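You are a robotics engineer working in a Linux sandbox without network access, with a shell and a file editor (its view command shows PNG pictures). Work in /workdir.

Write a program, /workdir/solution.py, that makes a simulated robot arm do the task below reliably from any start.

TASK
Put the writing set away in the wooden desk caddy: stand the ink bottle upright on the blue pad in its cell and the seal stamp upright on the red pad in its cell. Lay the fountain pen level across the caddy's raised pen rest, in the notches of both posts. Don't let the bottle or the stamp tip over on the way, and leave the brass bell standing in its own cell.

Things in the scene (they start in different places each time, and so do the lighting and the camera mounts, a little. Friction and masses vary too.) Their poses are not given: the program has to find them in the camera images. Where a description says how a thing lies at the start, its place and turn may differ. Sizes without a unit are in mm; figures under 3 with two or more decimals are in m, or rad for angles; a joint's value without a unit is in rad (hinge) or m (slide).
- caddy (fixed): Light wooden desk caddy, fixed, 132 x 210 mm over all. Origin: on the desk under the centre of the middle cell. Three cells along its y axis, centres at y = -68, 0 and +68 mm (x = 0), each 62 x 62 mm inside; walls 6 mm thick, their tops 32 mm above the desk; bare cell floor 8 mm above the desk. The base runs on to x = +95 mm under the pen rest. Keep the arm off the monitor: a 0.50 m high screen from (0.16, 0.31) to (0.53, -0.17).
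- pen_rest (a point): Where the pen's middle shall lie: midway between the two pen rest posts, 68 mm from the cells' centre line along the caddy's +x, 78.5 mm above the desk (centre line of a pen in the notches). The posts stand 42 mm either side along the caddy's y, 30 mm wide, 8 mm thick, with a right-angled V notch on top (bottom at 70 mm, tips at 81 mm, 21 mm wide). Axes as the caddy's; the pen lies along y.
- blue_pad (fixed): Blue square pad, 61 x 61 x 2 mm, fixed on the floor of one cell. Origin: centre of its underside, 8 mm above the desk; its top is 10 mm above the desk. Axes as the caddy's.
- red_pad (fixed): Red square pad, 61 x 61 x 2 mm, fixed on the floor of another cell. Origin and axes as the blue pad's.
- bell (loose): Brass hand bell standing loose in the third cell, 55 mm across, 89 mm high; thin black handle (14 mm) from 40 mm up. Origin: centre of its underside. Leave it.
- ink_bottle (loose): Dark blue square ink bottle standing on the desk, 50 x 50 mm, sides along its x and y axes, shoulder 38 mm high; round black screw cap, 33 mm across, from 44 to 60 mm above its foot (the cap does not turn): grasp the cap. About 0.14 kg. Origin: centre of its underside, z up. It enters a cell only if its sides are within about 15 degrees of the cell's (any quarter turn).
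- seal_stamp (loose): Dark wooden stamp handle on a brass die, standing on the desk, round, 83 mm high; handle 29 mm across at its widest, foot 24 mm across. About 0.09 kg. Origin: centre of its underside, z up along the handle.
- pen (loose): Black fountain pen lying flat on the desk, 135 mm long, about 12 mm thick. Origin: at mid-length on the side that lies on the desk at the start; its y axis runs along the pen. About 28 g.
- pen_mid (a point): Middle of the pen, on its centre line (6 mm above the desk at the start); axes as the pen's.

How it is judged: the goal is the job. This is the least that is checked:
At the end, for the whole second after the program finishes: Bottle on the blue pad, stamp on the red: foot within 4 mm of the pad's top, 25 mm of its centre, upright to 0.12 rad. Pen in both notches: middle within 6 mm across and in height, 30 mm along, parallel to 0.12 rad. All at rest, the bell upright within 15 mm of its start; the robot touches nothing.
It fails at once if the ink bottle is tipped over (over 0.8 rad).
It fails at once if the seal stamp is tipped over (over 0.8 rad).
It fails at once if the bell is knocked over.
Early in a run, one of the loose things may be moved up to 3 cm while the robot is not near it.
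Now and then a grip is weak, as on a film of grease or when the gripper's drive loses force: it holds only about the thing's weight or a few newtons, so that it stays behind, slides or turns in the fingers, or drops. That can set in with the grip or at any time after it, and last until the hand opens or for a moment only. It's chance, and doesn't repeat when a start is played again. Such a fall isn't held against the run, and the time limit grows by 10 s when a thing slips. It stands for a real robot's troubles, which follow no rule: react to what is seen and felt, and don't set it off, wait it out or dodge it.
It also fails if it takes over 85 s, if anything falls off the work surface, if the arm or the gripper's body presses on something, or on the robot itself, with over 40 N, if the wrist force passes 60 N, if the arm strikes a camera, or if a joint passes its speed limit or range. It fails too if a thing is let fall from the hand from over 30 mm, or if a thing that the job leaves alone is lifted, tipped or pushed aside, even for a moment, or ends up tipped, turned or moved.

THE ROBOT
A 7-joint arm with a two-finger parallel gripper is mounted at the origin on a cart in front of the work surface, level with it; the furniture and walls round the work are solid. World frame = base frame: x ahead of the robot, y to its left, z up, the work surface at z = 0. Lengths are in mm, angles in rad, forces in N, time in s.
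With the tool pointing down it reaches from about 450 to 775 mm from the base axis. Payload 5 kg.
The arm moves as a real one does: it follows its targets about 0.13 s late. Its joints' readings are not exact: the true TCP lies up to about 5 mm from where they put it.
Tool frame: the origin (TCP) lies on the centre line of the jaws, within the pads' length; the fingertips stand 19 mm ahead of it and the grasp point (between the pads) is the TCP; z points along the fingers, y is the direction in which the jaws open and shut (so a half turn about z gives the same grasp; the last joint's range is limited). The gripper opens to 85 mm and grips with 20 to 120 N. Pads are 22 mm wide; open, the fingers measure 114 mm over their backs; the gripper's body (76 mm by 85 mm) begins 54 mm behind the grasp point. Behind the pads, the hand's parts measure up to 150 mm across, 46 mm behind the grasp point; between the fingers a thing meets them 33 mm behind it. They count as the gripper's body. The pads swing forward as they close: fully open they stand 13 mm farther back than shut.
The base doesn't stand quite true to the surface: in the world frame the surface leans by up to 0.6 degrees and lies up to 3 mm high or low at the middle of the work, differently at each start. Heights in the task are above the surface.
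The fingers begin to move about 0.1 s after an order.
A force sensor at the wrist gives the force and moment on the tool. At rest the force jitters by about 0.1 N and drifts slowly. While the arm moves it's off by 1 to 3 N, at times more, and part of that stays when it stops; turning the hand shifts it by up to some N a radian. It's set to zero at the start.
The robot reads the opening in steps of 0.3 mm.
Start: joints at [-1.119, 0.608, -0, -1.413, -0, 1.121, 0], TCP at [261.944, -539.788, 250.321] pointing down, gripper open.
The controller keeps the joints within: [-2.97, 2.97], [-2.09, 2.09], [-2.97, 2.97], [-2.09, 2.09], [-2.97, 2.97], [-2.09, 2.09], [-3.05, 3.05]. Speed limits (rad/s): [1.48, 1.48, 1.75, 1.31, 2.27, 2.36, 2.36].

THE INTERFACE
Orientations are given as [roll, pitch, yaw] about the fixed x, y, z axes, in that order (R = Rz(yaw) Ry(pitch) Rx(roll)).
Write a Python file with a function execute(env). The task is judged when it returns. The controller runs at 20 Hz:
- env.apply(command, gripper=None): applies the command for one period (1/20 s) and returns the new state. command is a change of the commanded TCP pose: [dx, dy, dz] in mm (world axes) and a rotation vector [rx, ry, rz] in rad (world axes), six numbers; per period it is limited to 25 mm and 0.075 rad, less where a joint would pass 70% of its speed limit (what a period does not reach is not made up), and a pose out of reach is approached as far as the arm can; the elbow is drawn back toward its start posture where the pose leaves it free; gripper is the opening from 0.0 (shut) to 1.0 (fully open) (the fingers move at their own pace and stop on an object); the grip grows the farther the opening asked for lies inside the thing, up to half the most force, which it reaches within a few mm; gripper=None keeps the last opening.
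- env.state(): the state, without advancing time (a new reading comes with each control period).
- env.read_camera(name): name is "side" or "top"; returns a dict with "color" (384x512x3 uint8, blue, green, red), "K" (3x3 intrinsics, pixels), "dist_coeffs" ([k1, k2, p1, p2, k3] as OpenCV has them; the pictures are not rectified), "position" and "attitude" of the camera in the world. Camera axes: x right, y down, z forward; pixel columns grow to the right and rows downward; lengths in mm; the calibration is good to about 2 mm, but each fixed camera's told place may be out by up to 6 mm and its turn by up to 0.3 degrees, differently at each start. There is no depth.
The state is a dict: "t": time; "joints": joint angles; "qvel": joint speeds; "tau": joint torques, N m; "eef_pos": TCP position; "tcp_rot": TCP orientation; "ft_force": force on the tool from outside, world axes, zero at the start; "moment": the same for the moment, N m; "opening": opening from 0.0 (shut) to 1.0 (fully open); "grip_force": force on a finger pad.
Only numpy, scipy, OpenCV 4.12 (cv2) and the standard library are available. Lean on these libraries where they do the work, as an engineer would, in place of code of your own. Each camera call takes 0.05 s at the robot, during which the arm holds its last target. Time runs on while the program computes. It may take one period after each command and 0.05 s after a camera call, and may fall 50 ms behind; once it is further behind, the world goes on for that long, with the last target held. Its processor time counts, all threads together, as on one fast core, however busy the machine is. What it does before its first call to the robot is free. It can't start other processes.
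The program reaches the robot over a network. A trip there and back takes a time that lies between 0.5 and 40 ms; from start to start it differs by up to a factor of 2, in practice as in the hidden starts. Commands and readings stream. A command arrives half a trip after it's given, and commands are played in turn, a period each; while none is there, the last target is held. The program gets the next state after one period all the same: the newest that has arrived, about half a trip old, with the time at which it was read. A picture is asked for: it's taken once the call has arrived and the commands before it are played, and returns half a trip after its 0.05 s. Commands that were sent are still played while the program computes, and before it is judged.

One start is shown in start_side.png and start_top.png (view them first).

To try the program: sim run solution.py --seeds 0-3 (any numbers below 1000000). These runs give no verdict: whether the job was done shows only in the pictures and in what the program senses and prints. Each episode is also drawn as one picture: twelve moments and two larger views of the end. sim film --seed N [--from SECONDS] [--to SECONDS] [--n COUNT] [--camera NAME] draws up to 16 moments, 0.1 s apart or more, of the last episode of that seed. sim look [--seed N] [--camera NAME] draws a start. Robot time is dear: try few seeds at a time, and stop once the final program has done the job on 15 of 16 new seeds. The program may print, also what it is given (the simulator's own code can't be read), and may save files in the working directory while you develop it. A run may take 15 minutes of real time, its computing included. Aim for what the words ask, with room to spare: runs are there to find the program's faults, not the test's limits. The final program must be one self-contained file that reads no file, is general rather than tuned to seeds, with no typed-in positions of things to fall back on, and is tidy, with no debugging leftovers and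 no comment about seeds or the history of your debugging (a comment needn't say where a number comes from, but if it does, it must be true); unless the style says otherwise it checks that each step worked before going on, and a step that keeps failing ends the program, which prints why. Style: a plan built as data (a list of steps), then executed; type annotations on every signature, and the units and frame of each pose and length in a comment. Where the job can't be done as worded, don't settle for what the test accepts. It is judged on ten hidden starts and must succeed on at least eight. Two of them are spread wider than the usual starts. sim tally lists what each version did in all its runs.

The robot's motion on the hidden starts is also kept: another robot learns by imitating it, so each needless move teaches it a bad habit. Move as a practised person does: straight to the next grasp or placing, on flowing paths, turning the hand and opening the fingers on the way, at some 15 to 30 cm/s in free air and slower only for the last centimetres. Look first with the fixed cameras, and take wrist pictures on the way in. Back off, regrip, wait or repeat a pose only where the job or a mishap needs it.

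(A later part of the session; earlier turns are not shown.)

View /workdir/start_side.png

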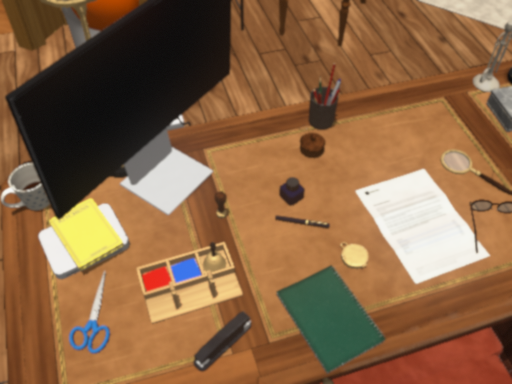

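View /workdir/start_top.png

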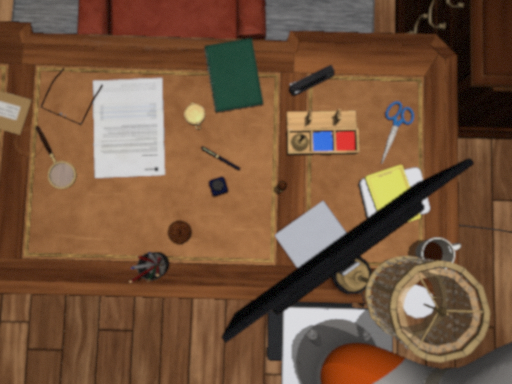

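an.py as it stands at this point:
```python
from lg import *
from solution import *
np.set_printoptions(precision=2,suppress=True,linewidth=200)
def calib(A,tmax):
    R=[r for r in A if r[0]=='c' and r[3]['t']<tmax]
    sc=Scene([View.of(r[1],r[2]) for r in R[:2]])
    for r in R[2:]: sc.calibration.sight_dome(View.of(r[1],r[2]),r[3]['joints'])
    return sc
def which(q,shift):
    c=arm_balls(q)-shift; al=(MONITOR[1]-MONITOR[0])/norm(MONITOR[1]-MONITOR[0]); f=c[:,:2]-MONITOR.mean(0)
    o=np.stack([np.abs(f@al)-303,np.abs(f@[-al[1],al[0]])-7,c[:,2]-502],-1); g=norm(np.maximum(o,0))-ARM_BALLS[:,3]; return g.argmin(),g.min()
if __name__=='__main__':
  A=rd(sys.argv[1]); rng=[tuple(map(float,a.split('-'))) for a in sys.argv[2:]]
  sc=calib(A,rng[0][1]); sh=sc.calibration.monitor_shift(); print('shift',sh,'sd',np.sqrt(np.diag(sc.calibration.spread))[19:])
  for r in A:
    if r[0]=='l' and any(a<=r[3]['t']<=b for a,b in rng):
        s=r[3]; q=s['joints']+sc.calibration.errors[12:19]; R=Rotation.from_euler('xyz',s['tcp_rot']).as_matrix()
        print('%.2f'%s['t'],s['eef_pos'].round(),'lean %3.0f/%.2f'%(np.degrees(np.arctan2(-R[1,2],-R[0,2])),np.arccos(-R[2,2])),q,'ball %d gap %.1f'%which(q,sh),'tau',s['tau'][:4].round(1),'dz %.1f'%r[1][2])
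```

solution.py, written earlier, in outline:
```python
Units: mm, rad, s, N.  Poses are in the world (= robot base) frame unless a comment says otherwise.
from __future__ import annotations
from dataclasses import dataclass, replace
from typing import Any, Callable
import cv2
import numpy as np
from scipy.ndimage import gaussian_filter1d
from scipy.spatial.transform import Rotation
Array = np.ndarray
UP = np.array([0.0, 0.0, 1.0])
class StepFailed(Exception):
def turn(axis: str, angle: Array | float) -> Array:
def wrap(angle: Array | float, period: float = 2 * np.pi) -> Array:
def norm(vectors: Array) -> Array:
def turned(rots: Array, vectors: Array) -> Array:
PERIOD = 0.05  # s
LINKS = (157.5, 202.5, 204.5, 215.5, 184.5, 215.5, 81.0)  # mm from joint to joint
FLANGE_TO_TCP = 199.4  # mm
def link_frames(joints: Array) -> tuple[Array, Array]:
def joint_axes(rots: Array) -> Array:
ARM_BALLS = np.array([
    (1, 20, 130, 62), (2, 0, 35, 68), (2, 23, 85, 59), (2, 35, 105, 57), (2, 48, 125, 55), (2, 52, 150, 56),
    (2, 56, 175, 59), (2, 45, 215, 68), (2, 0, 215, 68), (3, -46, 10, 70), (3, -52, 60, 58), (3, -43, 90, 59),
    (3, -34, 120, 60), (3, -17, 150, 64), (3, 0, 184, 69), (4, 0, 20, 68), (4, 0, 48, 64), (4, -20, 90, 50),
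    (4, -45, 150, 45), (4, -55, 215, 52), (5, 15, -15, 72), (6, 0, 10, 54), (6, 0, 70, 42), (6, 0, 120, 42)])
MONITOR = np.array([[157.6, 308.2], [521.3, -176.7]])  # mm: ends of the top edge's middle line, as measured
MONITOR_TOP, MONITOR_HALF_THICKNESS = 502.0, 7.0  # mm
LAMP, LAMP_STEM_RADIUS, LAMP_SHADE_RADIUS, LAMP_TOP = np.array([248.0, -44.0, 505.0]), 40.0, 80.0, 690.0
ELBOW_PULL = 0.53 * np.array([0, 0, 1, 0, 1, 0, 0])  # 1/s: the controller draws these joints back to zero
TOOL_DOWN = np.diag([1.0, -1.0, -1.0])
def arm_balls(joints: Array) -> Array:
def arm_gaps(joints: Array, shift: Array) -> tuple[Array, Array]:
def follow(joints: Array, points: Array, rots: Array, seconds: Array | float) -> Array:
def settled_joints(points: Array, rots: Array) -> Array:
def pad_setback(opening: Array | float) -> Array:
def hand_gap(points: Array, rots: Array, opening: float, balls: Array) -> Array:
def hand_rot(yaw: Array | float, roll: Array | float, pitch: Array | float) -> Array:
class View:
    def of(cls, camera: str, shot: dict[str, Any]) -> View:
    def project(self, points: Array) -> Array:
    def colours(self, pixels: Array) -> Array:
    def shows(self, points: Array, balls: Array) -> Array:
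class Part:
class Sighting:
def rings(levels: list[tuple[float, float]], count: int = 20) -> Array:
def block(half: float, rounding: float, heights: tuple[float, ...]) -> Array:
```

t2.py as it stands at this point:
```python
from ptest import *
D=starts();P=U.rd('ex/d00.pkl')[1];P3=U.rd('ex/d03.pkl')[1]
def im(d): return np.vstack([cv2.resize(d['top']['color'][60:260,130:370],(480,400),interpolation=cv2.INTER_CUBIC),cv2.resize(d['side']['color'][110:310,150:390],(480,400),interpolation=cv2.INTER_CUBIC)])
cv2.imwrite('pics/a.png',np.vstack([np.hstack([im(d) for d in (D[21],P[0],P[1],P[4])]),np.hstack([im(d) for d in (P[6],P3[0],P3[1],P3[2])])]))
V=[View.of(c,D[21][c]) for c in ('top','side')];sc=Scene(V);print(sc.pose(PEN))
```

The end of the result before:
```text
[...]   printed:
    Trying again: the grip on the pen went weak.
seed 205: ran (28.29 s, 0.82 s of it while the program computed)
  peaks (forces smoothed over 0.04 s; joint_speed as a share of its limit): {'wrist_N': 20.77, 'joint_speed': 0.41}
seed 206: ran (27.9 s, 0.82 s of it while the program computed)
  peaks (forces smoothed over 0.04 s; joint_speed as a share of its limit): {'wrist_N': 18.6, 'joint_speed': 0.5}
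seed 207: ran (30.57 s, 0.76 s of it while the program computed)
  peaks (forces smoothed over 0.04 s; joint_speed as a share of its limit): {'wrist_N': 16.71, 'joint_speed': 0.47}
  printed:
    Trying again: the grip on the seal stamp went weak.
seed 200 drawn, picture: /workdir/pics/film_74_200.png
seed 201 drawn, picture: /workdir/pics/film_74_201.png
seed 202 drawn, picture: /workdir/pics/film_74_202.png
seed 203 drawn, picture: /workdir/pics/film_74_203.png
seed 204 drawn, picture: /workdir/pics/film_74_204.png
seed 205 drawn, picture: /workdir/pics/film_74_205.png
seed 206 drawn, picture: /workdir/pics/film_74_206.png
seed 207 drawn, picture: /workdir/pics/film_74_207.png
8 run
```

```bash
cd /workdir && cat > ends.py <<'EOF'
import sys,cv2,numpy as np
ims=[]
for f in sys.argv[1:]:
    im=cv2.imread(f)[675:,600:]; b,g,r=[im[...,i].astype(int) for i in range(3)]
    m=((r>90)&(g<.3*r)&(b<.3*r)); m[:220]=0; m[:,330:]=0; m[400:]=0
    ys,xs=np.nonzero(m); c=(np.clip(np.median(xs),205,235) if len(xs) else 215,np.median(ys)+10 if len(ys) else 320)
    t=cv2.resize(cv2.getRectSubPix(im,(190,140),tuple(map(float,c))),None,fx=2.5,fy=2.5,interpolation=cv2.INTER_CUBIC)
    t=(255*(t/255)**.75).astype(np.uint8); cv2.putText(t,f.split('_')[-1][:-4],(5,20),0,.7,(0,255,255),2); ims.append(t)
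while len(ims)%4: ims.append(0*ims[0])
cv2.imwrite('pics/a.png',np.vstack([np.hstack(ims[i:i+4]) for i in range(0,len(ims),4)]))
EOF
python3 ends.py pics/film_74_20?.png
```

View /workdir/pics/a.png

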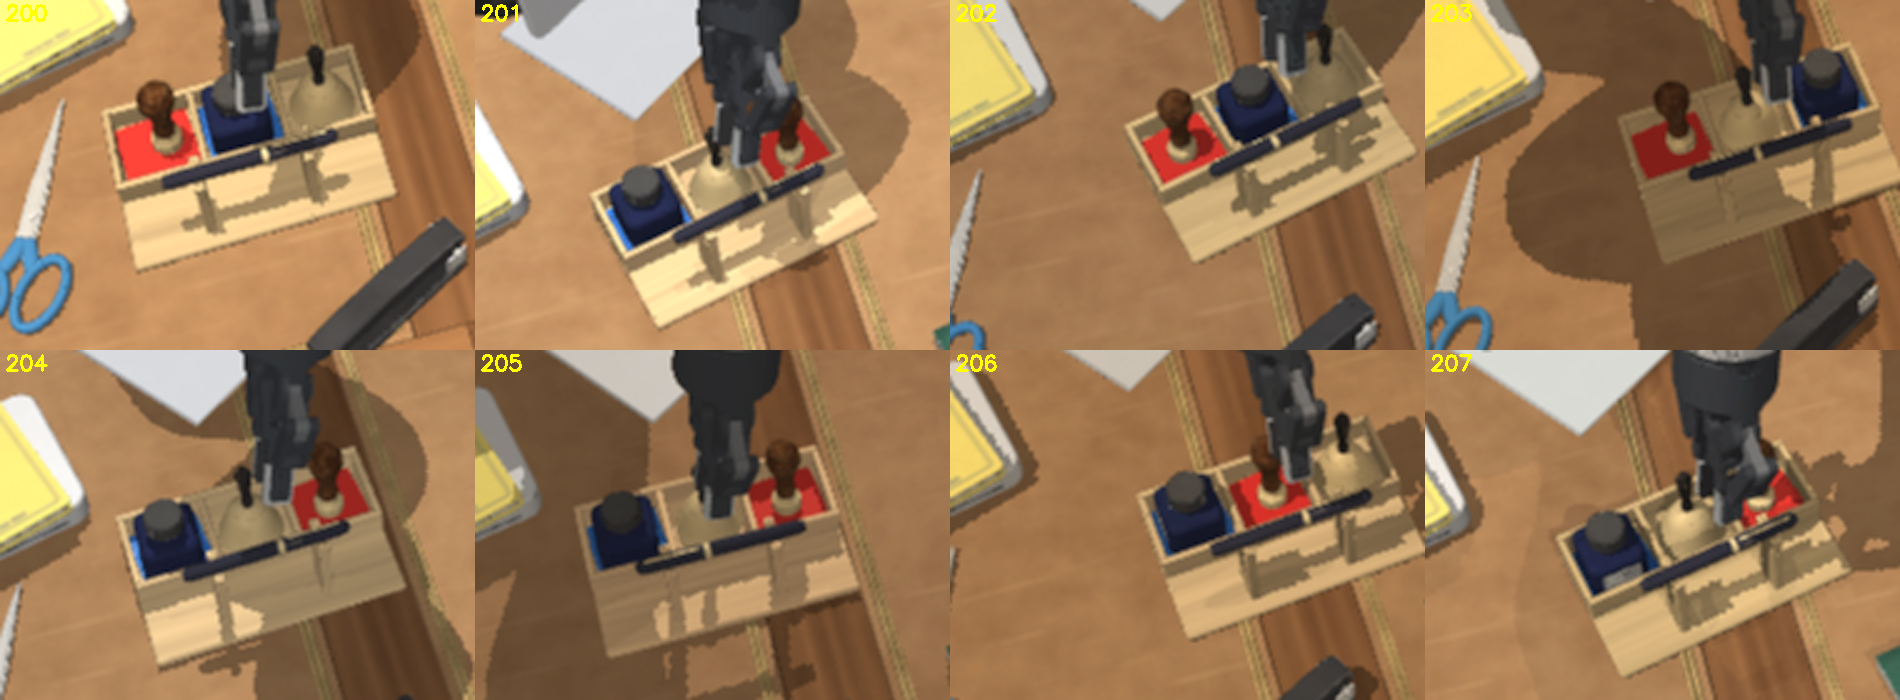

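```bash
cd /workdir && sim run solution.py --seeds 208-215 2>&1 | grep -v drawn; python3 ends.py $(ls -t pics/film_*_2*.png | head -8 | sort -t_ -k3); sim tally | tail -3
```

View /workdir/pics/a.png

```text
seed 208: ran (30.16 s, 0.82 s of it while the program computed)
  peaks (forces smoothed over 0.04 s; joint_speed as a share of its limit): {'wrist_N': 20.95, 'joint_speed': 0.54}
  printed:
    Trying again: the grip on the seal stamp went weak.
seed 209: stopped at 25.69 s: the arm or the gripper's body pressed on something with over 40 N (arm upper2 on monitor_c0) (25.69 s, 1.57 s of it while the program computed)
  peaks (forces smoothed over 0.04 s; joint_speed as a share of its limit): {'wrist_N': 17.62, 'joint_speed': 0.44}
seed 210: ran (38.48 s, 2.77 s of it while the program computed)
  peaks (forces smoothed over 0.04 s; joint_speed as a share of its limit): {'wrist_N': 17.21, 'joint_speed': 0.45}
  printed:
    Trying again: the arm grazed something 9 mm above the pen.
    Trying again: the arm grazed something 8 mm above the pen.
    Trying again: the arm grazed something 10 mm above the pen.
    Giving up: the monitor leaves the arm no way to move the pen.
seed 211: ran (37.56 s, 1.23 s of it while the program computed)
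  peaks (forces smoothed over 0.04 s; joint_speed as a share of its limit): {'wrist_N': 20.46, 'joint_speed': 0.55}
  printed:
    Trying again: the grip on the seal stamp went weak.
    Trying again: the grip on the seal stamp went weak.
seed 212: ran (29.55 s, 0.98 s of it while the program computed)
  peaks (forces smoothed over 0.04 s; joint_speed as a share of its limit): {'wrist_N': 21.93, 'joint_speed': 0.54}
  printed:
    Trying again: the ink bottle is not where it was.
seed 213: ran (27.83 s, 0.79 s of it while the program computed)
  peaks (forces smoothed over 0.04 s; joint_speed as a share of its limit): {'wrist_N': 18.48, 'joint_speed': 0.54}
seed 214: ran (29.65 s, 0.81 s of it while the program computed)
  peaks (forces smoothed over 0.04 s; joint_speed as a share of its limit): {'wrist_N': 31.25, 'joint_speed': 0.52}
seed 215: ran (27.3 s, 0.76 s of it while the program computed)
  peaks (forces smoothed over 0.04 s; joint_speed as a share of its limit): {'wrist_N': 15.98, 'joint_speed': 0.39}
8 run
version 17, inj.py: 3 runs, on seeds 14-15,17; peak wrist force 25 N, highest fall 4 mm, largest shift of a thing to be left alone 0 mm
version 18, dev.py: 8 runs, on seeds 100-107; peak wrist force 28 N, highest fall 3 mm, largest shift of a thing to be left alone 0 mm
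version 19, solution.py as it stands: 16 runs, on seeds 200-215; peak wrist force 31 N, highest fall 4 mm, largest shift of a thing to be left alone 0 mm
```

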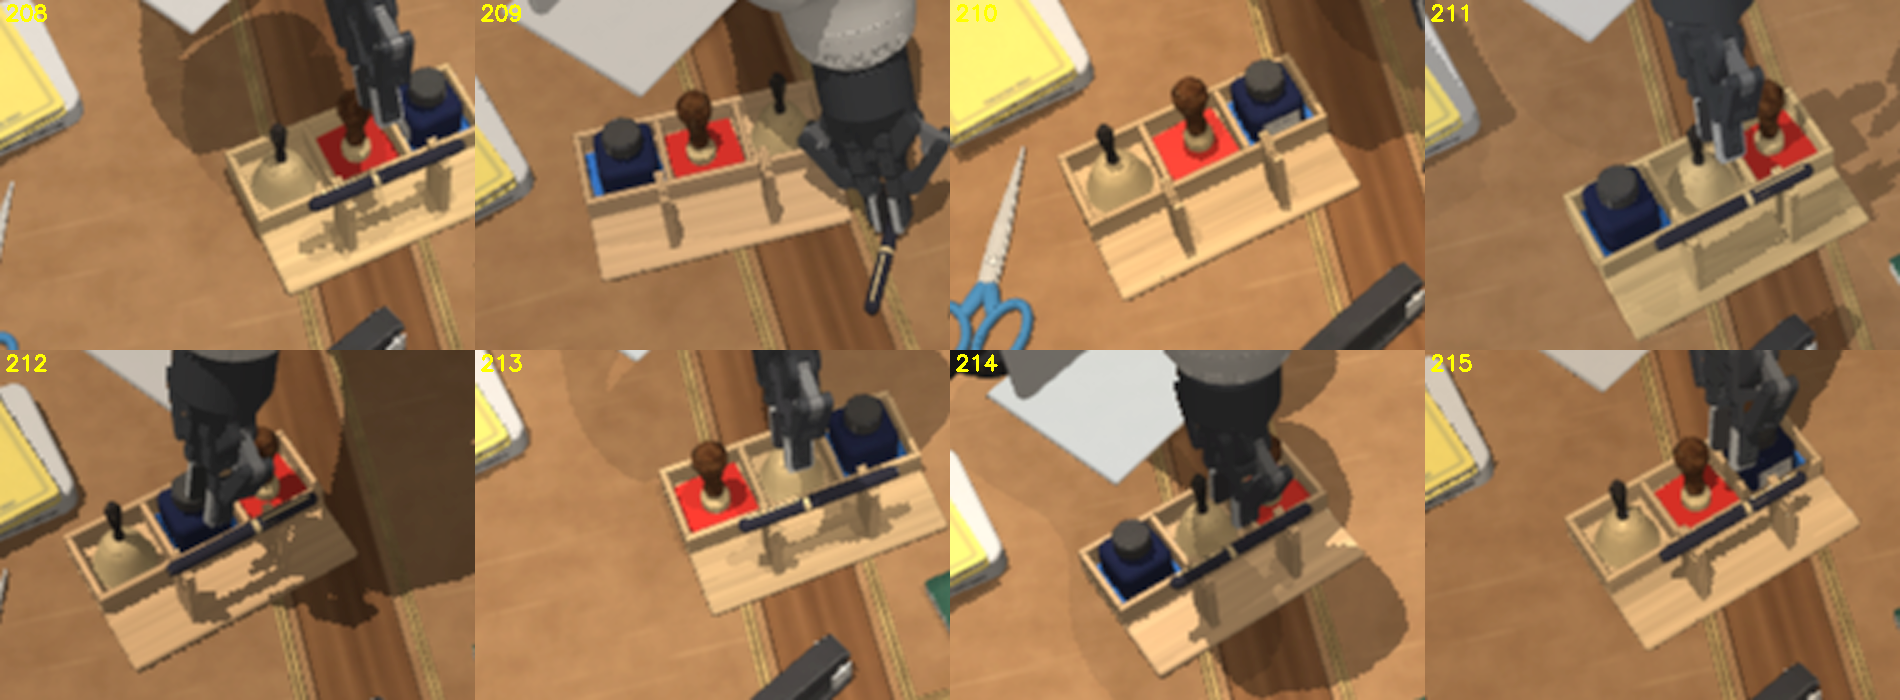

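```bash
cd /workdir && sim run dev.py --seeds 209,210,212 2>&1 | grep -v -e printed
```

```text
seed 209: ran (39.93 s, 2.27 s of it while the program computed)
  peaks (forces smoothed over 0.04 s; joint_speed as a share of its limit): {'wrist_N': 23.72, 'joint_speed': 0.49}
    log r99221
      0.0 ink bottle cost 28.3 gaps 7 7 4 pick  86/0.45 put  46/0.45 h [15. 77. 15. 19.] [330. 292.] [545.  19.]
            track ink bottle 26.7
      6.5 ink bottle cost 18.7 gaps 8 9 5 pick  92/0.43 put  52/0.43 h [15. 18. 18. 10.] [334. 319.] [544.  21.]
      8.0   reach    gap 10.4/10.5 F 3 open 52.0 grip 0 q6 1.03
     12.4   carry    gap 2.1/2.1 F 12 open 30.2 grip 58 q6 1.01 cramped 6.1 
     12.7 seal stamp cost 7.9 gaps 20 25 17 pick 156/0.39 put  85/0.39 h [15. 15. 15.  0.] [449. 443.] [546.  88.]
     15.7   reach    gap 2.0/27.5 F 3 open 47.9 grip 0 q6 0.77
     20.6   carry    gap 16.6/16.6 F 27 open 26.3 grip 27 q6 0.75 touched -3.1 [-1.8  0.9 18.8]
     20.9 pen cost 33.8 gaps 14 -1 15 pick -174/0.41 put 130/0.44 h [21. 53. 41.  0.] [677. 212.] [614.  86.]
     27.1   reach    gap -1.2/-1.2 F 3 open 28.1 grip 0 q6 0.25 grazed 6.2 
    Trying again: the arm grazed something 6 mm above the pen.
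     28.3   find     gap -1.1/22.8 F 2 open 28.1 grip 0 q6 0.25
     28.3 pen cost 35.6 gaps 16 -1 17 pick -169/0.39 put 125/0.36 h [15. 90. 74.  0.] [677. 212.] [614.  86.]
     33.7   reach    gap -1.0/-0.6 F 14 open 28.1 grip 0 q6 0.27 touched 2.5 [-2.1 -0.9  7.6] desk 1.4
     37.5   carry    gap -1.5/18.6 F 9 open 8.9 grip 59 q6 0.27 touched 1.4 [ 3.4 -0.3  6.9]
     38.5   withdraw gap 19.9/28.6 F 2 open 23.9 grip 0 q6 0.68 True True True
seed 210: ran (39.38 s, 2.98 s of it while the program computed)
  peaks (forces smoothed over 0.04 s; joint_speed as a share of its limit): {'wrist_N': 16.58, 'joint_speed': 0.47}
    log r119692
      0.0 ink bottle cost 11.1 gaps 15 23 14 pick 133/0.44 put 124/0.44 h [68. 96. 16.  0.] [528. 303.] [612.  79.]
            track seal stamp 22.4
      7.7   reach    gap 27.2/27.2 F 3 open 52.0 grip 0 q6 0.82
     11.5   carry    gap 12.1/12.2 F 17 open 30.2 grip 59 q6 0.63 touched 0.6 [-3.2  0.9  9.9]
     11.8 seal stamp cost 11.2 gaps 18 23 9 pick  75/0.45 put 110/0.45 h [31.  0. 24.  0.] [368. 298.] [628.  15.]
     14.2   reach    gap 12.1/24.2 F 3 open 47.9 grip 0 q6 0.63
     18.4   carry    gap 8.9/9.0 F 21 open 26.0 grip 58 q6 0.75 touched 1.5 [-2.  -0.1 14.3]
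     18.7 FETCH cost 63.2 gaps 7 -4 8 pick -161/0.40 put 166/0.40 h [30. 16. 15.  0.] [671. 256.] [695.  31.]
     23.0   reach    gap -1.2/-1.2 F 3 open 59.1 grip 0 q6 0.30 grazed 8.3 
    Trying again: the arm grazed something 8 mm above the pen.
     24.1   find     gap -1.0/27.1 F 2 open 59.1 grip 0 q6 0.30
     24.1 FETCH cost 65.7 gaps 3 -3 7 pick -166/0.44 put 154/0.44 h [131.  77.  22.   0.] [671. 256.] [695.  31.]
     31.0   reach    gap -1.2/-1.2 F 3 open 59.1 grip 0 q6 0.25 grazed 9.1 
    Trying again: the arm grazed something 9 mm above the pen.
     32.2   find     gap -1.2/27.2 F 2 open 59.1 grip 0 q6 0.25
     32.2 FETCH cost 70.3 gaps 4 -4 7 pick -160/0.40 put 169/0.40 h [20. 30. 15.  0.] [671. 256.] [694.  31.]
     36.3   reach    gap -1.2/-1.2 F 3 open 59.1 grip 0 q6 0.30 grazed 10.0 
    Trying again: the arm grazed something 10 mm above the pen.
     37.5   find     gap -1.1/26.1 F 2 open 59.1 grip 0 q6 0.30
     37.5 FETCH cost 70.3 gaps 4 -4 7 pick -160/0.40 put 169/0.40 h [20. 30. 15.  0.] [671. 256.] [694.  31.]
    Giving up: the monitor leaves the arm no way to move the pen.
seed 212: ran (29.64 s, 1.23 s of it while the program computed)
  peaks (forces smoothed over 0.04 s; joint_speed as a share of its limit): {'wrist_N': 21.72, 'joint_speed': 0.54}
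    log r108794
      0.0 ink bottle cost 11.3 gaps 21 29 11 pick 113/0.36 put  89/0.36 h [78. 91. 19.  0.] [397. 380.] [582.  40.]
            track ink bottle None
            track pen 16.4
      6.4   reach    gap 50.2/50.2 F 3 open 52.0 grip 0 q6 1.12
    Trying again: the ink bottle is not where it was.
      7.2   find     gap 50.0/55.2 F 1 open 52.0 grip 0 q6 1.20
      7.2 ink bottle cost 6.5 gaps 20 21 13 pick 124/0.42 put 100/0.42 h [18. 16. 20.  0.] [395. 383.] [581.  42.]
      8.6   reach    gap 23.1/23.1 F 2 open 52.0 grip 0 q6 0.93
     13.7   carry    gap 11.8/11.8 F 27 open 30.4 grip 58 q6 0.79 touched 0.4 [-4.6  1.5 18.6]
            track pen None
     14.1 seal stamp cost 5.6 gaps 18 28 20 pick 116/0.38 put  95/0.38 h [15.  2. 28.  0.] [470. 335.] [560. 106.]
     16.4   reach    gap 10.7/30.8 F 3 open 47.9 grip 0 q6 0.79
     20.1   carry    gap 21.4/21.6 F 16 open 26.0 grip 58 q6 0.88 touched -0.1 [-1.2  0.3  6.4]
     20.4 pen cost 18.5 gaps 18 6 4 pick  81/0.29 put 136/0.29 h [22. 29. 61.  0.] [470. 211.] [645.  62.]
     23.2   reach    gap 5.6/6.2 F 20 open 28.1 grip 0 q6 0.80 touched -1.0 [-1.   0.2 11.3] desk -0.9
     27.1   carry    gap 4.9/5.1 F 18 open 9.2 grip 59 q6 0.66 touched 0.3 [-0.5  1.1  8. ]
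     28.2   withdraw gap 5.0/17.4 F 2 open 23.9 grip 0 q6 0.66 True None True
seed 209 drawn, picture: /workdir/pics/film_85_209.png
seed 210 drawn, picture: /workdir/pics/film_85_210.png
seed 212 drawn, picture: /workdir/pics/film_85_212.png
3 run
```

```bash
cd /workdir && export OMP_NUM_THREADS=1; python3 an.py r99221 26.6-27.2 33.2-34.9 | cut -c1-170; python3 an.py r119692 22.5-23.1 30.6-31.1 | cut -c1-170; ls pics/film_*_209.png
```

View /workdir/pics/film_85_210.png

```text
shift [ 1.7  -0.8   1.41] sd [1.02 0.   0.  ]
26.63 [657. 221.  34.] lean -174/0.41 [ 0.41  0.94 -0.07 -1.55 -0.19  0.26  1.16] ball 4 gap 2.3 tau [ -0.  -65.7  -2.6  17.4] dz -0.5
26.68 [657. 221.  33.] lean -174/0.41 [ 0.41  0.94 -0.08 -1.55 -0.19  0.26  1.16] ball 4 gap 2.0 tau [ -0.1 -65.7  -2.6  17.4] dz -0.5
26.73 [657. 221.  33.] lean -174/0.41 [ 0.42  0.94 -0.08 -1.55 -0.19  0.26  1.15] ball 4 gap 1.7 tau [ -0.  -65.7  -2.7  17.3] dz -0.5
26.78 [657. 221.  32.] lean -174/0.41 [ 0.42  0.95 -0.08 -1.55 -0.18  0.26  1.15] ball 4 gap 1.3 tau [ -0.1 -65.7  -2.7  17.3] dz -0.5
26.83 [657. 221.  32.] lean -174/0.41 [ 0.42  0.95 -0.08 -1.55 -0.18  0.26  1.15] ball 4 gap 1.0 tau [ -0.1 -65.8  -2.7  17.3] dz -0.5
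26.88 [657. 221.  31.] lean -174/0.41 [ 0.42  0.95 -0.08 -1.55 -0.18  0.26  1.15] ball 4 gap 0.7 tau [ -0.1 -65.8  -2.7  17.3] dz -0.5
26.93 [657. 221.  31.] lean -174/0.41 [ 0.42  0.95 -0.08 -1.55 -0.18  0.26  1.15] ball 4 gap 0.3 tau [ -0.1 -65.8  -2.8  17.3] dz -0.5
26.98 [657. 221.  31.] lean -174/0.41 [ 0.42  0.95 -0.08 -1.54 -0.18  0.26  1.15] ball 4 gap -0.0 tau [ -0.1 -65.8  -2.8  17.3] dz -0.5
27.03 [657. 221.  30.] lean -174/0.41 [ 0.42  0.95 -0.08 -1.54 -0.17  0.26  1.15] ball 4 gap -0.3 tau [ -0.1 -65.8  -2.8  17.3] dz -0.5
27.08 [657. 221.  30.] lean -174/0.41 [ 0.42  0.95 -0.08 -1.54 -0.17  0.25  1.15] ball 4 gap -0.7 tau [  0.4 -64.1  -3.   17.3] dz -0.5
27.13 [657. 221.  29.] lean -174/0.41 [ 0.42  0.95 -0.08 -1.54 -0.17  0.25  1.14] ball 4 gap -0.9 tau [  1.  -65.7  -3.   17. ] dz 3.7
27.18 [656. 220.  30.] lean -174/0.41 [ 0.42  0.95 -0.08 -1.54 -0.17  0.25  1.14] ball 4 gap -0.7 tau [ -0.7 -72.3  -2.8  17.8] dz 1.1
33.23 [656. 220.  31.] lean -169/0.39 [ 0.38  0.95 -0.06 -1.53 -0.06  0.28  1.01] ball 11 gap 0.9 tau [ -0.  -66.   -2.1  17.4] dz -0.5
33.28 [656. 220.  31.] lean -169/0.39 [ 0.38  0.95 -0.06 -1.53 -0.06  0.28  1.01] ball 11 gap 0.9 tau [ -0.  -66.   -2.1  17.4] dz -0.5
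33.33 [656. 220.  30.] lean -169/0.39 [ 0.38  0.95 -0.06 -1.53 -0.06  0.28  1.01] ball 11 gap 0.8 tau [ -0.  -66.   -2.1  17.4] dz -0.5
33.38 [656. 220.  30.] lean -169/0.39 [ 0.38  0.95 -0.06 -1.53 -0.06  0.28  1.01] ball 11 gap 0.8 tau [ -0.  -66.   -2.1  17.4] dz -0.5
33.43 [656. 220.  29.] lean -169/0.39 [ 0.38  0.95 -0.06 -1.53 -0.06  0.28  1.01] ball 4 gap 0.7 tau [ -0.  -66.   -2.1  17.4] dz -0.5
33.48 [656. 220.  29.] lean -169/0.39 [ 0.38  0.95 -0.06 -1.53 -0.06  0.28  1.01] ball 4 gap 0.4 tau [ -0.  -66.1  -2.1  17.4] dz -0.5
33.53 [656. 220.  28.] lean -169/0.39 [ 0.38  0.95 -0.06 -1.53 -0.06  0.28  1.01] ball 4 gap 0.1 tau [ -0.  -65.   -2.1  17. ] dz -0.5
33.58 [657. 220.  28.] lean -169/0.39 [ 0.38  0.95 -0.06 -1.53 -0.06  0.27  1.01] ball 4 gap -0.1 tau [ -0.  -62.3  -1.9  16.3] dz -0.5
33.63 [657. 220.  28.] lean -169/0.39 [ 0.38  0.95 -0.06 -1.53 -0.06  0.27  1.01] ball 4 gap -0.3 tau [ -0.2 -63.5  -1.7  15.8] dz 3.3
33.68 [657. 220.  28.] lean -169/0.39 [ 0.38  0.95 -0.06 -1.53 -0.06  0.27  1.01] ball 4 gap -0.1 tau [ -0.1 -63.1  -2.1  17.1] dz -1.7
33.73 [657. 220.  28.] lean -169/0.39 [ 0.38  0.95 -0.06 -1.53 -0.06  0.28  1.01] ball 4 gap 0.2 tau [  0.  -62.5  -2.1  17.3] dz 0.0
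33.78 [657. 221.  28.] lean -169/0.39 [ 0.38  0.95 -0.06 -1.53 -0.06  0.28  1.01] ball 4 gap 0.1 tau [ -0.  -65.8  -2.1  17.5] dz 0.2
33.83 [657. 220.  28.] lean -169/0.39 [ 0.38  0.95 -0.06 -1.53 -0.06  0.28  1.01] ball 4 gap 0.1 tau [ -0.  -65.2  -2.1  17.3] dz -0.4
33.88 [657. 220.  28.] lean -169/0.39 [ 0.38  0.95 -0.06 -1.53 -0.06  0.28  1.01] ball 4 gap 0.0 tau [  0.3 -65.   -1.8  17.4] dz -0.4
33.93 [657. 220.  28.] lean -169/0.39 [ 0.38  0.95 -0.06 -1.53 -0.06  0.28  1.01] ball 4 gap -0.1 tau [  0.  -65.4  -2.1  17.3] dz -0.5
33.98 [657. 220.  28.] lean -169/0.39 [ 0.38  0.95 -0.06 -1.53 -0.05  0.27  1.01] ball 4 gap -0.3 tau [ -0.1 -66.3  -2.2  17.3] dz -0.0
34.03 [657. 220.  27.] lean -169/0.39 [ 0.38  0.95 -0.06 -1.53 -0.05  0.27  1.01] ball 4 gap -0.5 tau [ -0.  -66.4  -2.3  17.4] dz -0.0
34.20 [657. 221.  27.] lean -169/0.39 [ 0.38  0.95 -0.06 -1.53 -0.05  0.27  1.01] ball 4 gap -0.6 tau [ -0.1 -61.9  -2.3  16.3] dz 0.0
34.25 [657. 221.  27.] lean -169/0.39 [ 0.38  0.95 -0.06 -1.53 -0.05  0.27  1.01] ball 4 gap -0.6 tau [ -0.1 -61.8  -2.4  16.3] dz 0.0
34.30 [657. 221.  27.] lean -169/0.39 [ 0.38  0.96 -0.06 -1.53 -0.05  0.27  1.01] ball 4 gap -0.6 tau [ -0.  -62.1  -2.4  16.3] dz 0.3
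34.35 [657. 221.  27.] lean -169/0.39 [ 0.38  0.95 -0.06 -1.53 -0.05  0.27  1.01] ball 4 gap -0.6 tau [ -0.  -64.4  -2.3  16.4] dz 0.8
34.40 [657. 221.  28.] lean -169/0.39 [ 0.38  0.95 -0.06 -1.53 -0.05  0.27  1.01] ball 4 gap -0.5 tau [  0.  -68.8  -2.1  17.2] dz 1.8
34.45 [656. 220.  28.] lean -169/0.39 [ 0.38  0.95 -0.06 -1.53 -0.05  0.28  1.  ] ball 4 gap -0.0 tau [ -0.1 -71.5  -2.2  17.7] dz 3.0
34.50 [656. 220.  30.] lean -169/0.39 [ 0.38  0.95 -0.06 -1.53 -0.05  0.28  1.  ] ball 4 gap 0.9 tau [ -0.1 -72.9  -2.2  17.7] dz 4.5
34.55 [656. 220.  32.] lean -169/0.39 [ 0.38  0.95 -0.06 -1.53 -0.05  0.28  1.  ] ball 11 gap 1.2 tau [ -0.1 -73.7  -2.2  17.9] dz 5.7
34.60 [656. 220.  36.] lean -169/0.39 [ 0.38  0.94 -0.06 -1.53 -0.05  0.29  1.  ] ball 11 gap 1.7 tau [ -0.3 -73.3  -2.2  18.1] dz 6.7
34.65 [656. 220.  41.] lean -169/0.39 [ 0.38  0.93 -0.06 -1.54 -0.05  0.29  1.  ] ball 11 gap 2.5 tau [ -0.3 -71.9  -2.2  18.3] dz 7.2
34.70 [656. 220.  47.] lean -169/0.39 [ 0.38  0.92 -0.06 -1.54 -0.05  0.3   1.  ] ball 11 gap 3.8 tau [ -0.2 -70.   -2.2  18.5] dz 7.5
34.75 [656. 221.  54.] lean -169/0.39 [ 0.38  0.91 -0.06 -1.54 -0.05  0.31  1.  ] ball 11 gap 5.5 tau [ -0.1 -68.   -2.2  18.6] dz 7.5
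34.80 [656. 221.  61.] lean -169/0.39 [ 0.38  0.89 -0.06 -1.54 -0.05  0.32  1.  ] ball 11 gap 7.7 tau [ -0.  -66.4  -2.   18.8] dz 7.5
34.85 [657. 220.  68.] lean -169/0.39 [ 0.38  0.88 -0.06 -1.54 -0.05  0.34  1.  ] ball 12 gap 8.3 tau [ -0.  -65.4  -2.   19. ] dz 7.5
34.90 [657. 220.  76.] lean -169/0.39 [ 0.38  0.87 -0.06 -1.54 -0.05  0.35  1.  ] ball 12 gap 9.2 tau [ -0.  -64.8  -2.   19.2] dz 7.5
shift [ 0.66  1.12 -0.35] sd [1. 0. 0.]
22.50 [664. 262.  34.] lean -161/0.40 [ 0.34  0.97  0.06 -1.47 -0.2   0.3   1.07] ball 10 gap 1.6 tau [  0.3 -67.8   0.6  18.2] dz -0.5
22.55 [664. 262.  33.] lean -161/0.40 [ 0.35  0.97  0.05 -1.47 -0.2   0.3   1.07] ball 10 gap 1.5 tau [  0.3 -67.8   0.6  18.2] dz -0.5
22.60 [664. 262.  33.] lean -161/0.40 [ 0.35  0.97  0.05 -1.47 -0.19  0.3   1.07] ball 10 gap 1.5 tau [  0.3 -67.8   0.5  18.2] dz -0.5
22.65 [664. 262.  33.] lean -161/0.40 [ 0.35  0.97  0.05 -1.47 -0.19  0.3   1.06] ball 4 gap 1.2 tau [  0.3 -67.8   0.5  18.2] dz -0.5
22.70 [664. 262.  32.] lean -161/0.40 [ 0.35  0.97  0.05 -1.47 -0.19  0.3   1.06] ball 4 gap 0.8 tau [  0.3 -67.8   0.5  18.2] dz -0.5
22.75 [664. 262.  32.] lean -161/0.40 [ 0.35  0.97  0.05 -1.47 -0.18  0.3   1.06] ball 4 gap 0.5 tau [  0.3 -67.8   0.4  18.2] dz -0.5
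22.80 [664. 262.  31.] lean -161/0.40 [ 0.35  0.97  0.05 -1.47 -0.18  0.3   1.06] ball 4 gap 0.2 tau [  0.3 -67.8   0.4  18.1] dz -0.5
22.85 [664. 262.  31.] lean -161/0.40 [ 0.35  0.98  0.05 -1.47 -0.18  0.3   1.06] ball 4 gap -0.2 tau [  0.3 -67.9   0.4  18.1] dz -0.5
22.90 [664. 262.  30.] lean -161/0.40 [ 0.35  0.98  0.05 -1.47 -0.18  0.3   1.05] ball 4 gap -0.5 tau [  0.8 -66.4   0.2  18.2] dz -0.5
22.95 [664. 262.  30.] lean -161/0.40 [ 0.35  0.98  0.04 -1.47 -0.17  0.3   1.05] ball 4 gap -0.8 tau [  2.3 -61.7  -0.2  18.2] dz -0.5
23.00 [664. 262.  30.] lean -161/0.40 [ 0.35  0.98  0.04 -1.47 -0.17  0.3   1.05] ball 4 gap -1.0 tau [  3.4 -61.9  -0.2  17.8] dz 3.8
23.05 [664. 262.  30.] lean -161/0.40 [ 0.35  0.98  0.04 -1.47 -0.17  0.3   1.05] ball 4 gap -0.8 tau [ -0.4 -74.6   0.5  18.7] dz 1.1
23.10 [664. 262.  31.] lean -161/0.40 [ 0.35  0.97  0.04 -1.47 -0.17  0.3   1.05] ball 4 gap -0.1 tau [ -0.5 -71.1   0.3  17.8] dz 3.1
30.62 [660. 269.  34.] lean -166/0.44 [ 0.4   0.96  0.02 -1.5  -0.36  0.26 -1.88] ball 4 gap 1.8 tau [  0.2 -67.3  -0.2  17.9] dz -0.5
30.68 [660. 269.  34.] lean -166/0.44 [ 0.4   0.96  0.02 -1.5  -0.35  0.26 -1.88] ball 4 gap 1.4 tau [  0.2 -67.3  -0.3  17.9] dz -0.5
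30.73 [660. 269.  33.] lean -166/0.44 [ 0.4   0.97  0.02 -1.5  -0.35  0.26 -1.88] ball 4 gap 1.1 tau [  0.2 -67.3  -0.3  17.9] dz -0.5
30.77 [660. 269.  33.] lean -166/0.44 [ 0.4   0.97  0.02 -1.5  -0.34  0.26 -1.89] ball 4 gap 0.7 tau [  0.2 -67.3  -0.4  17.9] dz -0.5
30.82 [660. 269.  32.] lean -166/0.44 [ 0.4   0.97  0.02 -1.5  -0.34  0.26 -1.89] ball 4 gap 0.3 tau [  0.2 -67.3  -0.4  17.9] dz -0.5
30.88 [660. 269.  32.] lean -166/0.44 [ 0.4   0.97  0.01 -1.5  -0.33  0.26 -1.89] ball 4 gap -0.1 tau [  0.2 -67.3  -0.5  17.9] dz -0.5
30.93 [660. 269.  31.] lean -166/0.44 [ 0.41  0.97  0.01 -1.5  -0.33  0.26 -1.9 ] ball 4 gap -0.5 tau [  0.4 -67.   -0.6  17.9] dz -0.5
30.98 [660. 269.  31.] lean -166/0.44 [ 0.41  0.97  0.01 -1.5  -0.32  0.25 -1.9 ] ball 4 gap -0.8 tau [  1.7 -62.6  -1.   18. ] dz -0.5
31.02 [660. 269.  31.] lean -166/0.44 [ 0.41  0.97  0.01 -1.5  -0.32  0.25 -1.9 ] ball 4 gap -1.0 tau [  2.5 -62.   -0.7  17.5] dz 3.7
31.07 [660. 269.  31.] lean -166/0.44 [ 0.41  0.97  0.01 -1.5  -0.32  0.25 -1.91] ball 4 gap -0.8 tau [ -0.8 -74.   -0.3  18.4] dz 1.1
pics/film_82_209.png
pics/film_85_209.png
```

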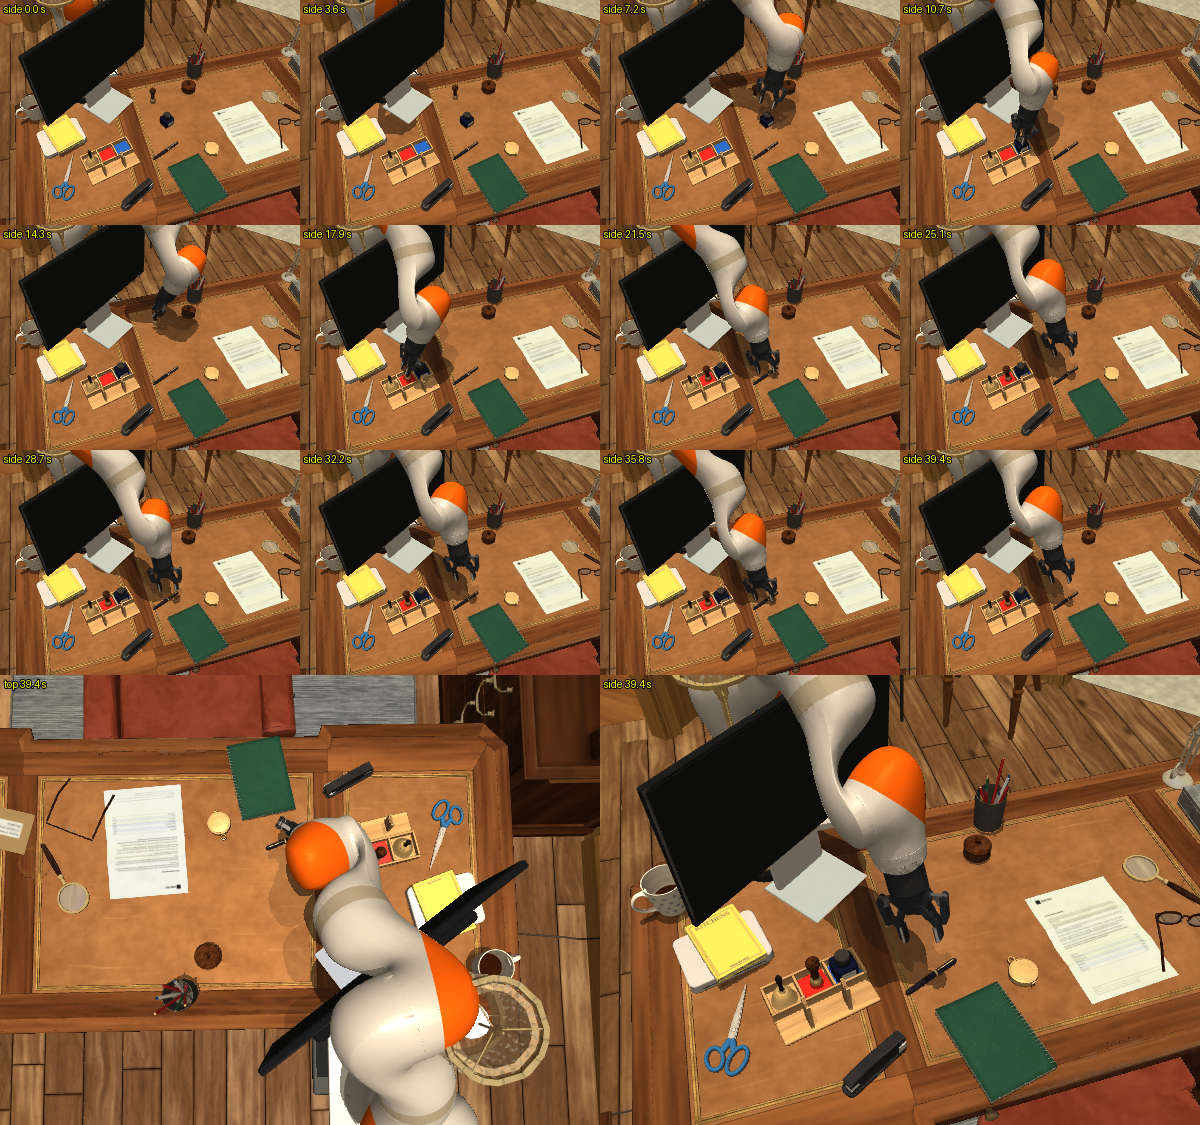

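```bash
cd /workdir && cat > x19.py <<'EOF'
from an import *
import solution as S
side,pit=[a.ravel() for a in np.meshgrid(np.radians(np.arange(110,260,3)),np.arange(0.1,1.25,.025))]
Rs=hand_rot(side,0,pit); sh=np.array([.66,1.12,-.35])
A=rd('r119692'); sc=calib(A,19); pl,yaw=sc.pose(PEN); print(pl,yaw)
def gaps(J):
    c=arm_balls(J)-sh; al=(MONITOR[1]-MONITOR[0])/norm(MONITOR[1]-MONITOR[0]); f=c[...,:2]-MONITOR.mean(0)
    o=np.stack([np.abs(f@al)-303,np.abs(f@[-al[1],al[0]])-7,c[...,2]-502],-1); return norm(np.maximum(o,0))-ARM_BALLS[:,3]
for along in (-60,-30,0,30,60):
    P=sc.lifted(pl)+along*turn('z',yaw)[:,1]+6*UP-Rs[:,:,2]*18.5
    J0=settled_joints(P,Rs); o=[]
    for bonus in (0,3):
        g=gaps(J0); g[:,9:15]+=bonus; g=g.min(1); g[(pit>.65)]=-99; i=g.argmax(); o.append('%.1f %.0f/%.2f q6 %.2f'%(g[i],np.degrees(side[i]),pit[i],J0[i,5]))
    print(along,o)
# free swivel: closed form elbow circle
from scipy.optimize import minimize
for along in (0,50):
  spot=sc.lifted(pl)+along*turn('z',yaw)[:,1]+6*UP
  for q3 in (-.6,-.4,-.2,0,.2,.4,.6):
    best=None
    def f(x):
        q=np.array([x[0],x[1],q3,x[2],x[3],x[4],0]); o,r=link_frames(q); tip=o[6]+r[6][:,2]*(199.4+18.5)
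        return q,tip
    r=minimize(lambda x:-x[5],[.37-.6*q3,.97,-1.5,0,.3,0],constraints=[dict(type='eq',fun=lambda x:f(x)[1]-spot),dict(type='ineq',fun=lambda x:gaps(f(x)[0])-x[5])],method='SLSQP',options=dict(maxiter=200))
    q=f(r.x)[0]; z=link_frames(q)[1][6][:,2]; print(along,q3,'%.1f'%r.x[5],q,'%.0f/%.2f'%(np.degrees(np.arctan2(-z[1],-z[0])),np.arccos(-z[2])))
EOF
OMP_NUM_THREADS=1 python3 x19.py
```

```text
[671.48 256.33   0.  ] 0.38795830277469967
-60 ['-6.4 191/0.57 q6 -0.01', '-4.4 188/0.57 q6 0.05']
-30 ['-4.6 197/0.47 q6 0.15', '-3.6 197/0.50 q6 0.11']
0 ['-3.1 200/0.52 q6 0.06', '-1.4 203/0.47 q6 0.15']
30 ['-1.7 206/0.47 q6 0.15', '-0.3 206/0.52 q6 0.06']
60 ['-0.7 209/0.52 q6 0.07', '-0.2 209/0.55 q6 0.02']
0 -0.6 -51.0 [ 0.71  1.09 -0.6  -1.55  1.57  0.54  0.  ] -146/0.50
0 -0.4 -33.5 [ 0.69  1.02 -0.4  -1.6   1.57  0.15  0.  ] -168/0.57
0 -0.2 -15.7 [ 0.51  0.98 -0.2  -1.61  1.57  0.11  0.  ] -160/0.56
0 0 -2.3 [ 0.38  0.97  0.   -1.58 -0.54  0.08  0.  ] -163/0.53
0 0.2 -4.5 [ 0.34  1.01  0.2  -1.49 -1.13  0.44  0.  ] 174/0.49
0 0.4 -22.7 [ 0.2   1.04  0.4  -1.51 -1.38  0.53  0.  ] 177/0.50
0 0.6 -58.0 [-0.04  1.08  0.6  -1.57 -1.55  0.41  0.  ] -160/0.51
50 -0.6 -56.0 [ 0.84  1.09 -0.6  -1.65  5.19 -0.44  0.  ] -152/0.63
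50 -0.4 -30.3 [ 0.75  1.02 -0.4  -1.6   1.57  0.18  0.  ] -162/0.56
50 -0.2 -15.0 [ 0.59  0.99 -0.2  -1.61  1.57  0.08  0.  ] -159/0.56
50 0 -2.6 [ 0.43  0.97  0.   -1.61 -1.76 -0.01  0.  ] -155/0.56
50 0.2 -1.0 [ 0.37  1.    0.2  -1.52 -1.13  0.35  0.  ] -173/0.49
50 0.4 -18.3 [ 0.23  1.03  0.4  -1.54 -1.42  0.44  0.  ] -171/0.51
50 0.6 -45.0 [ 0.04  1.08  0.6  -1.55 -1.49  0.44  0.  ] -157/0.49
```

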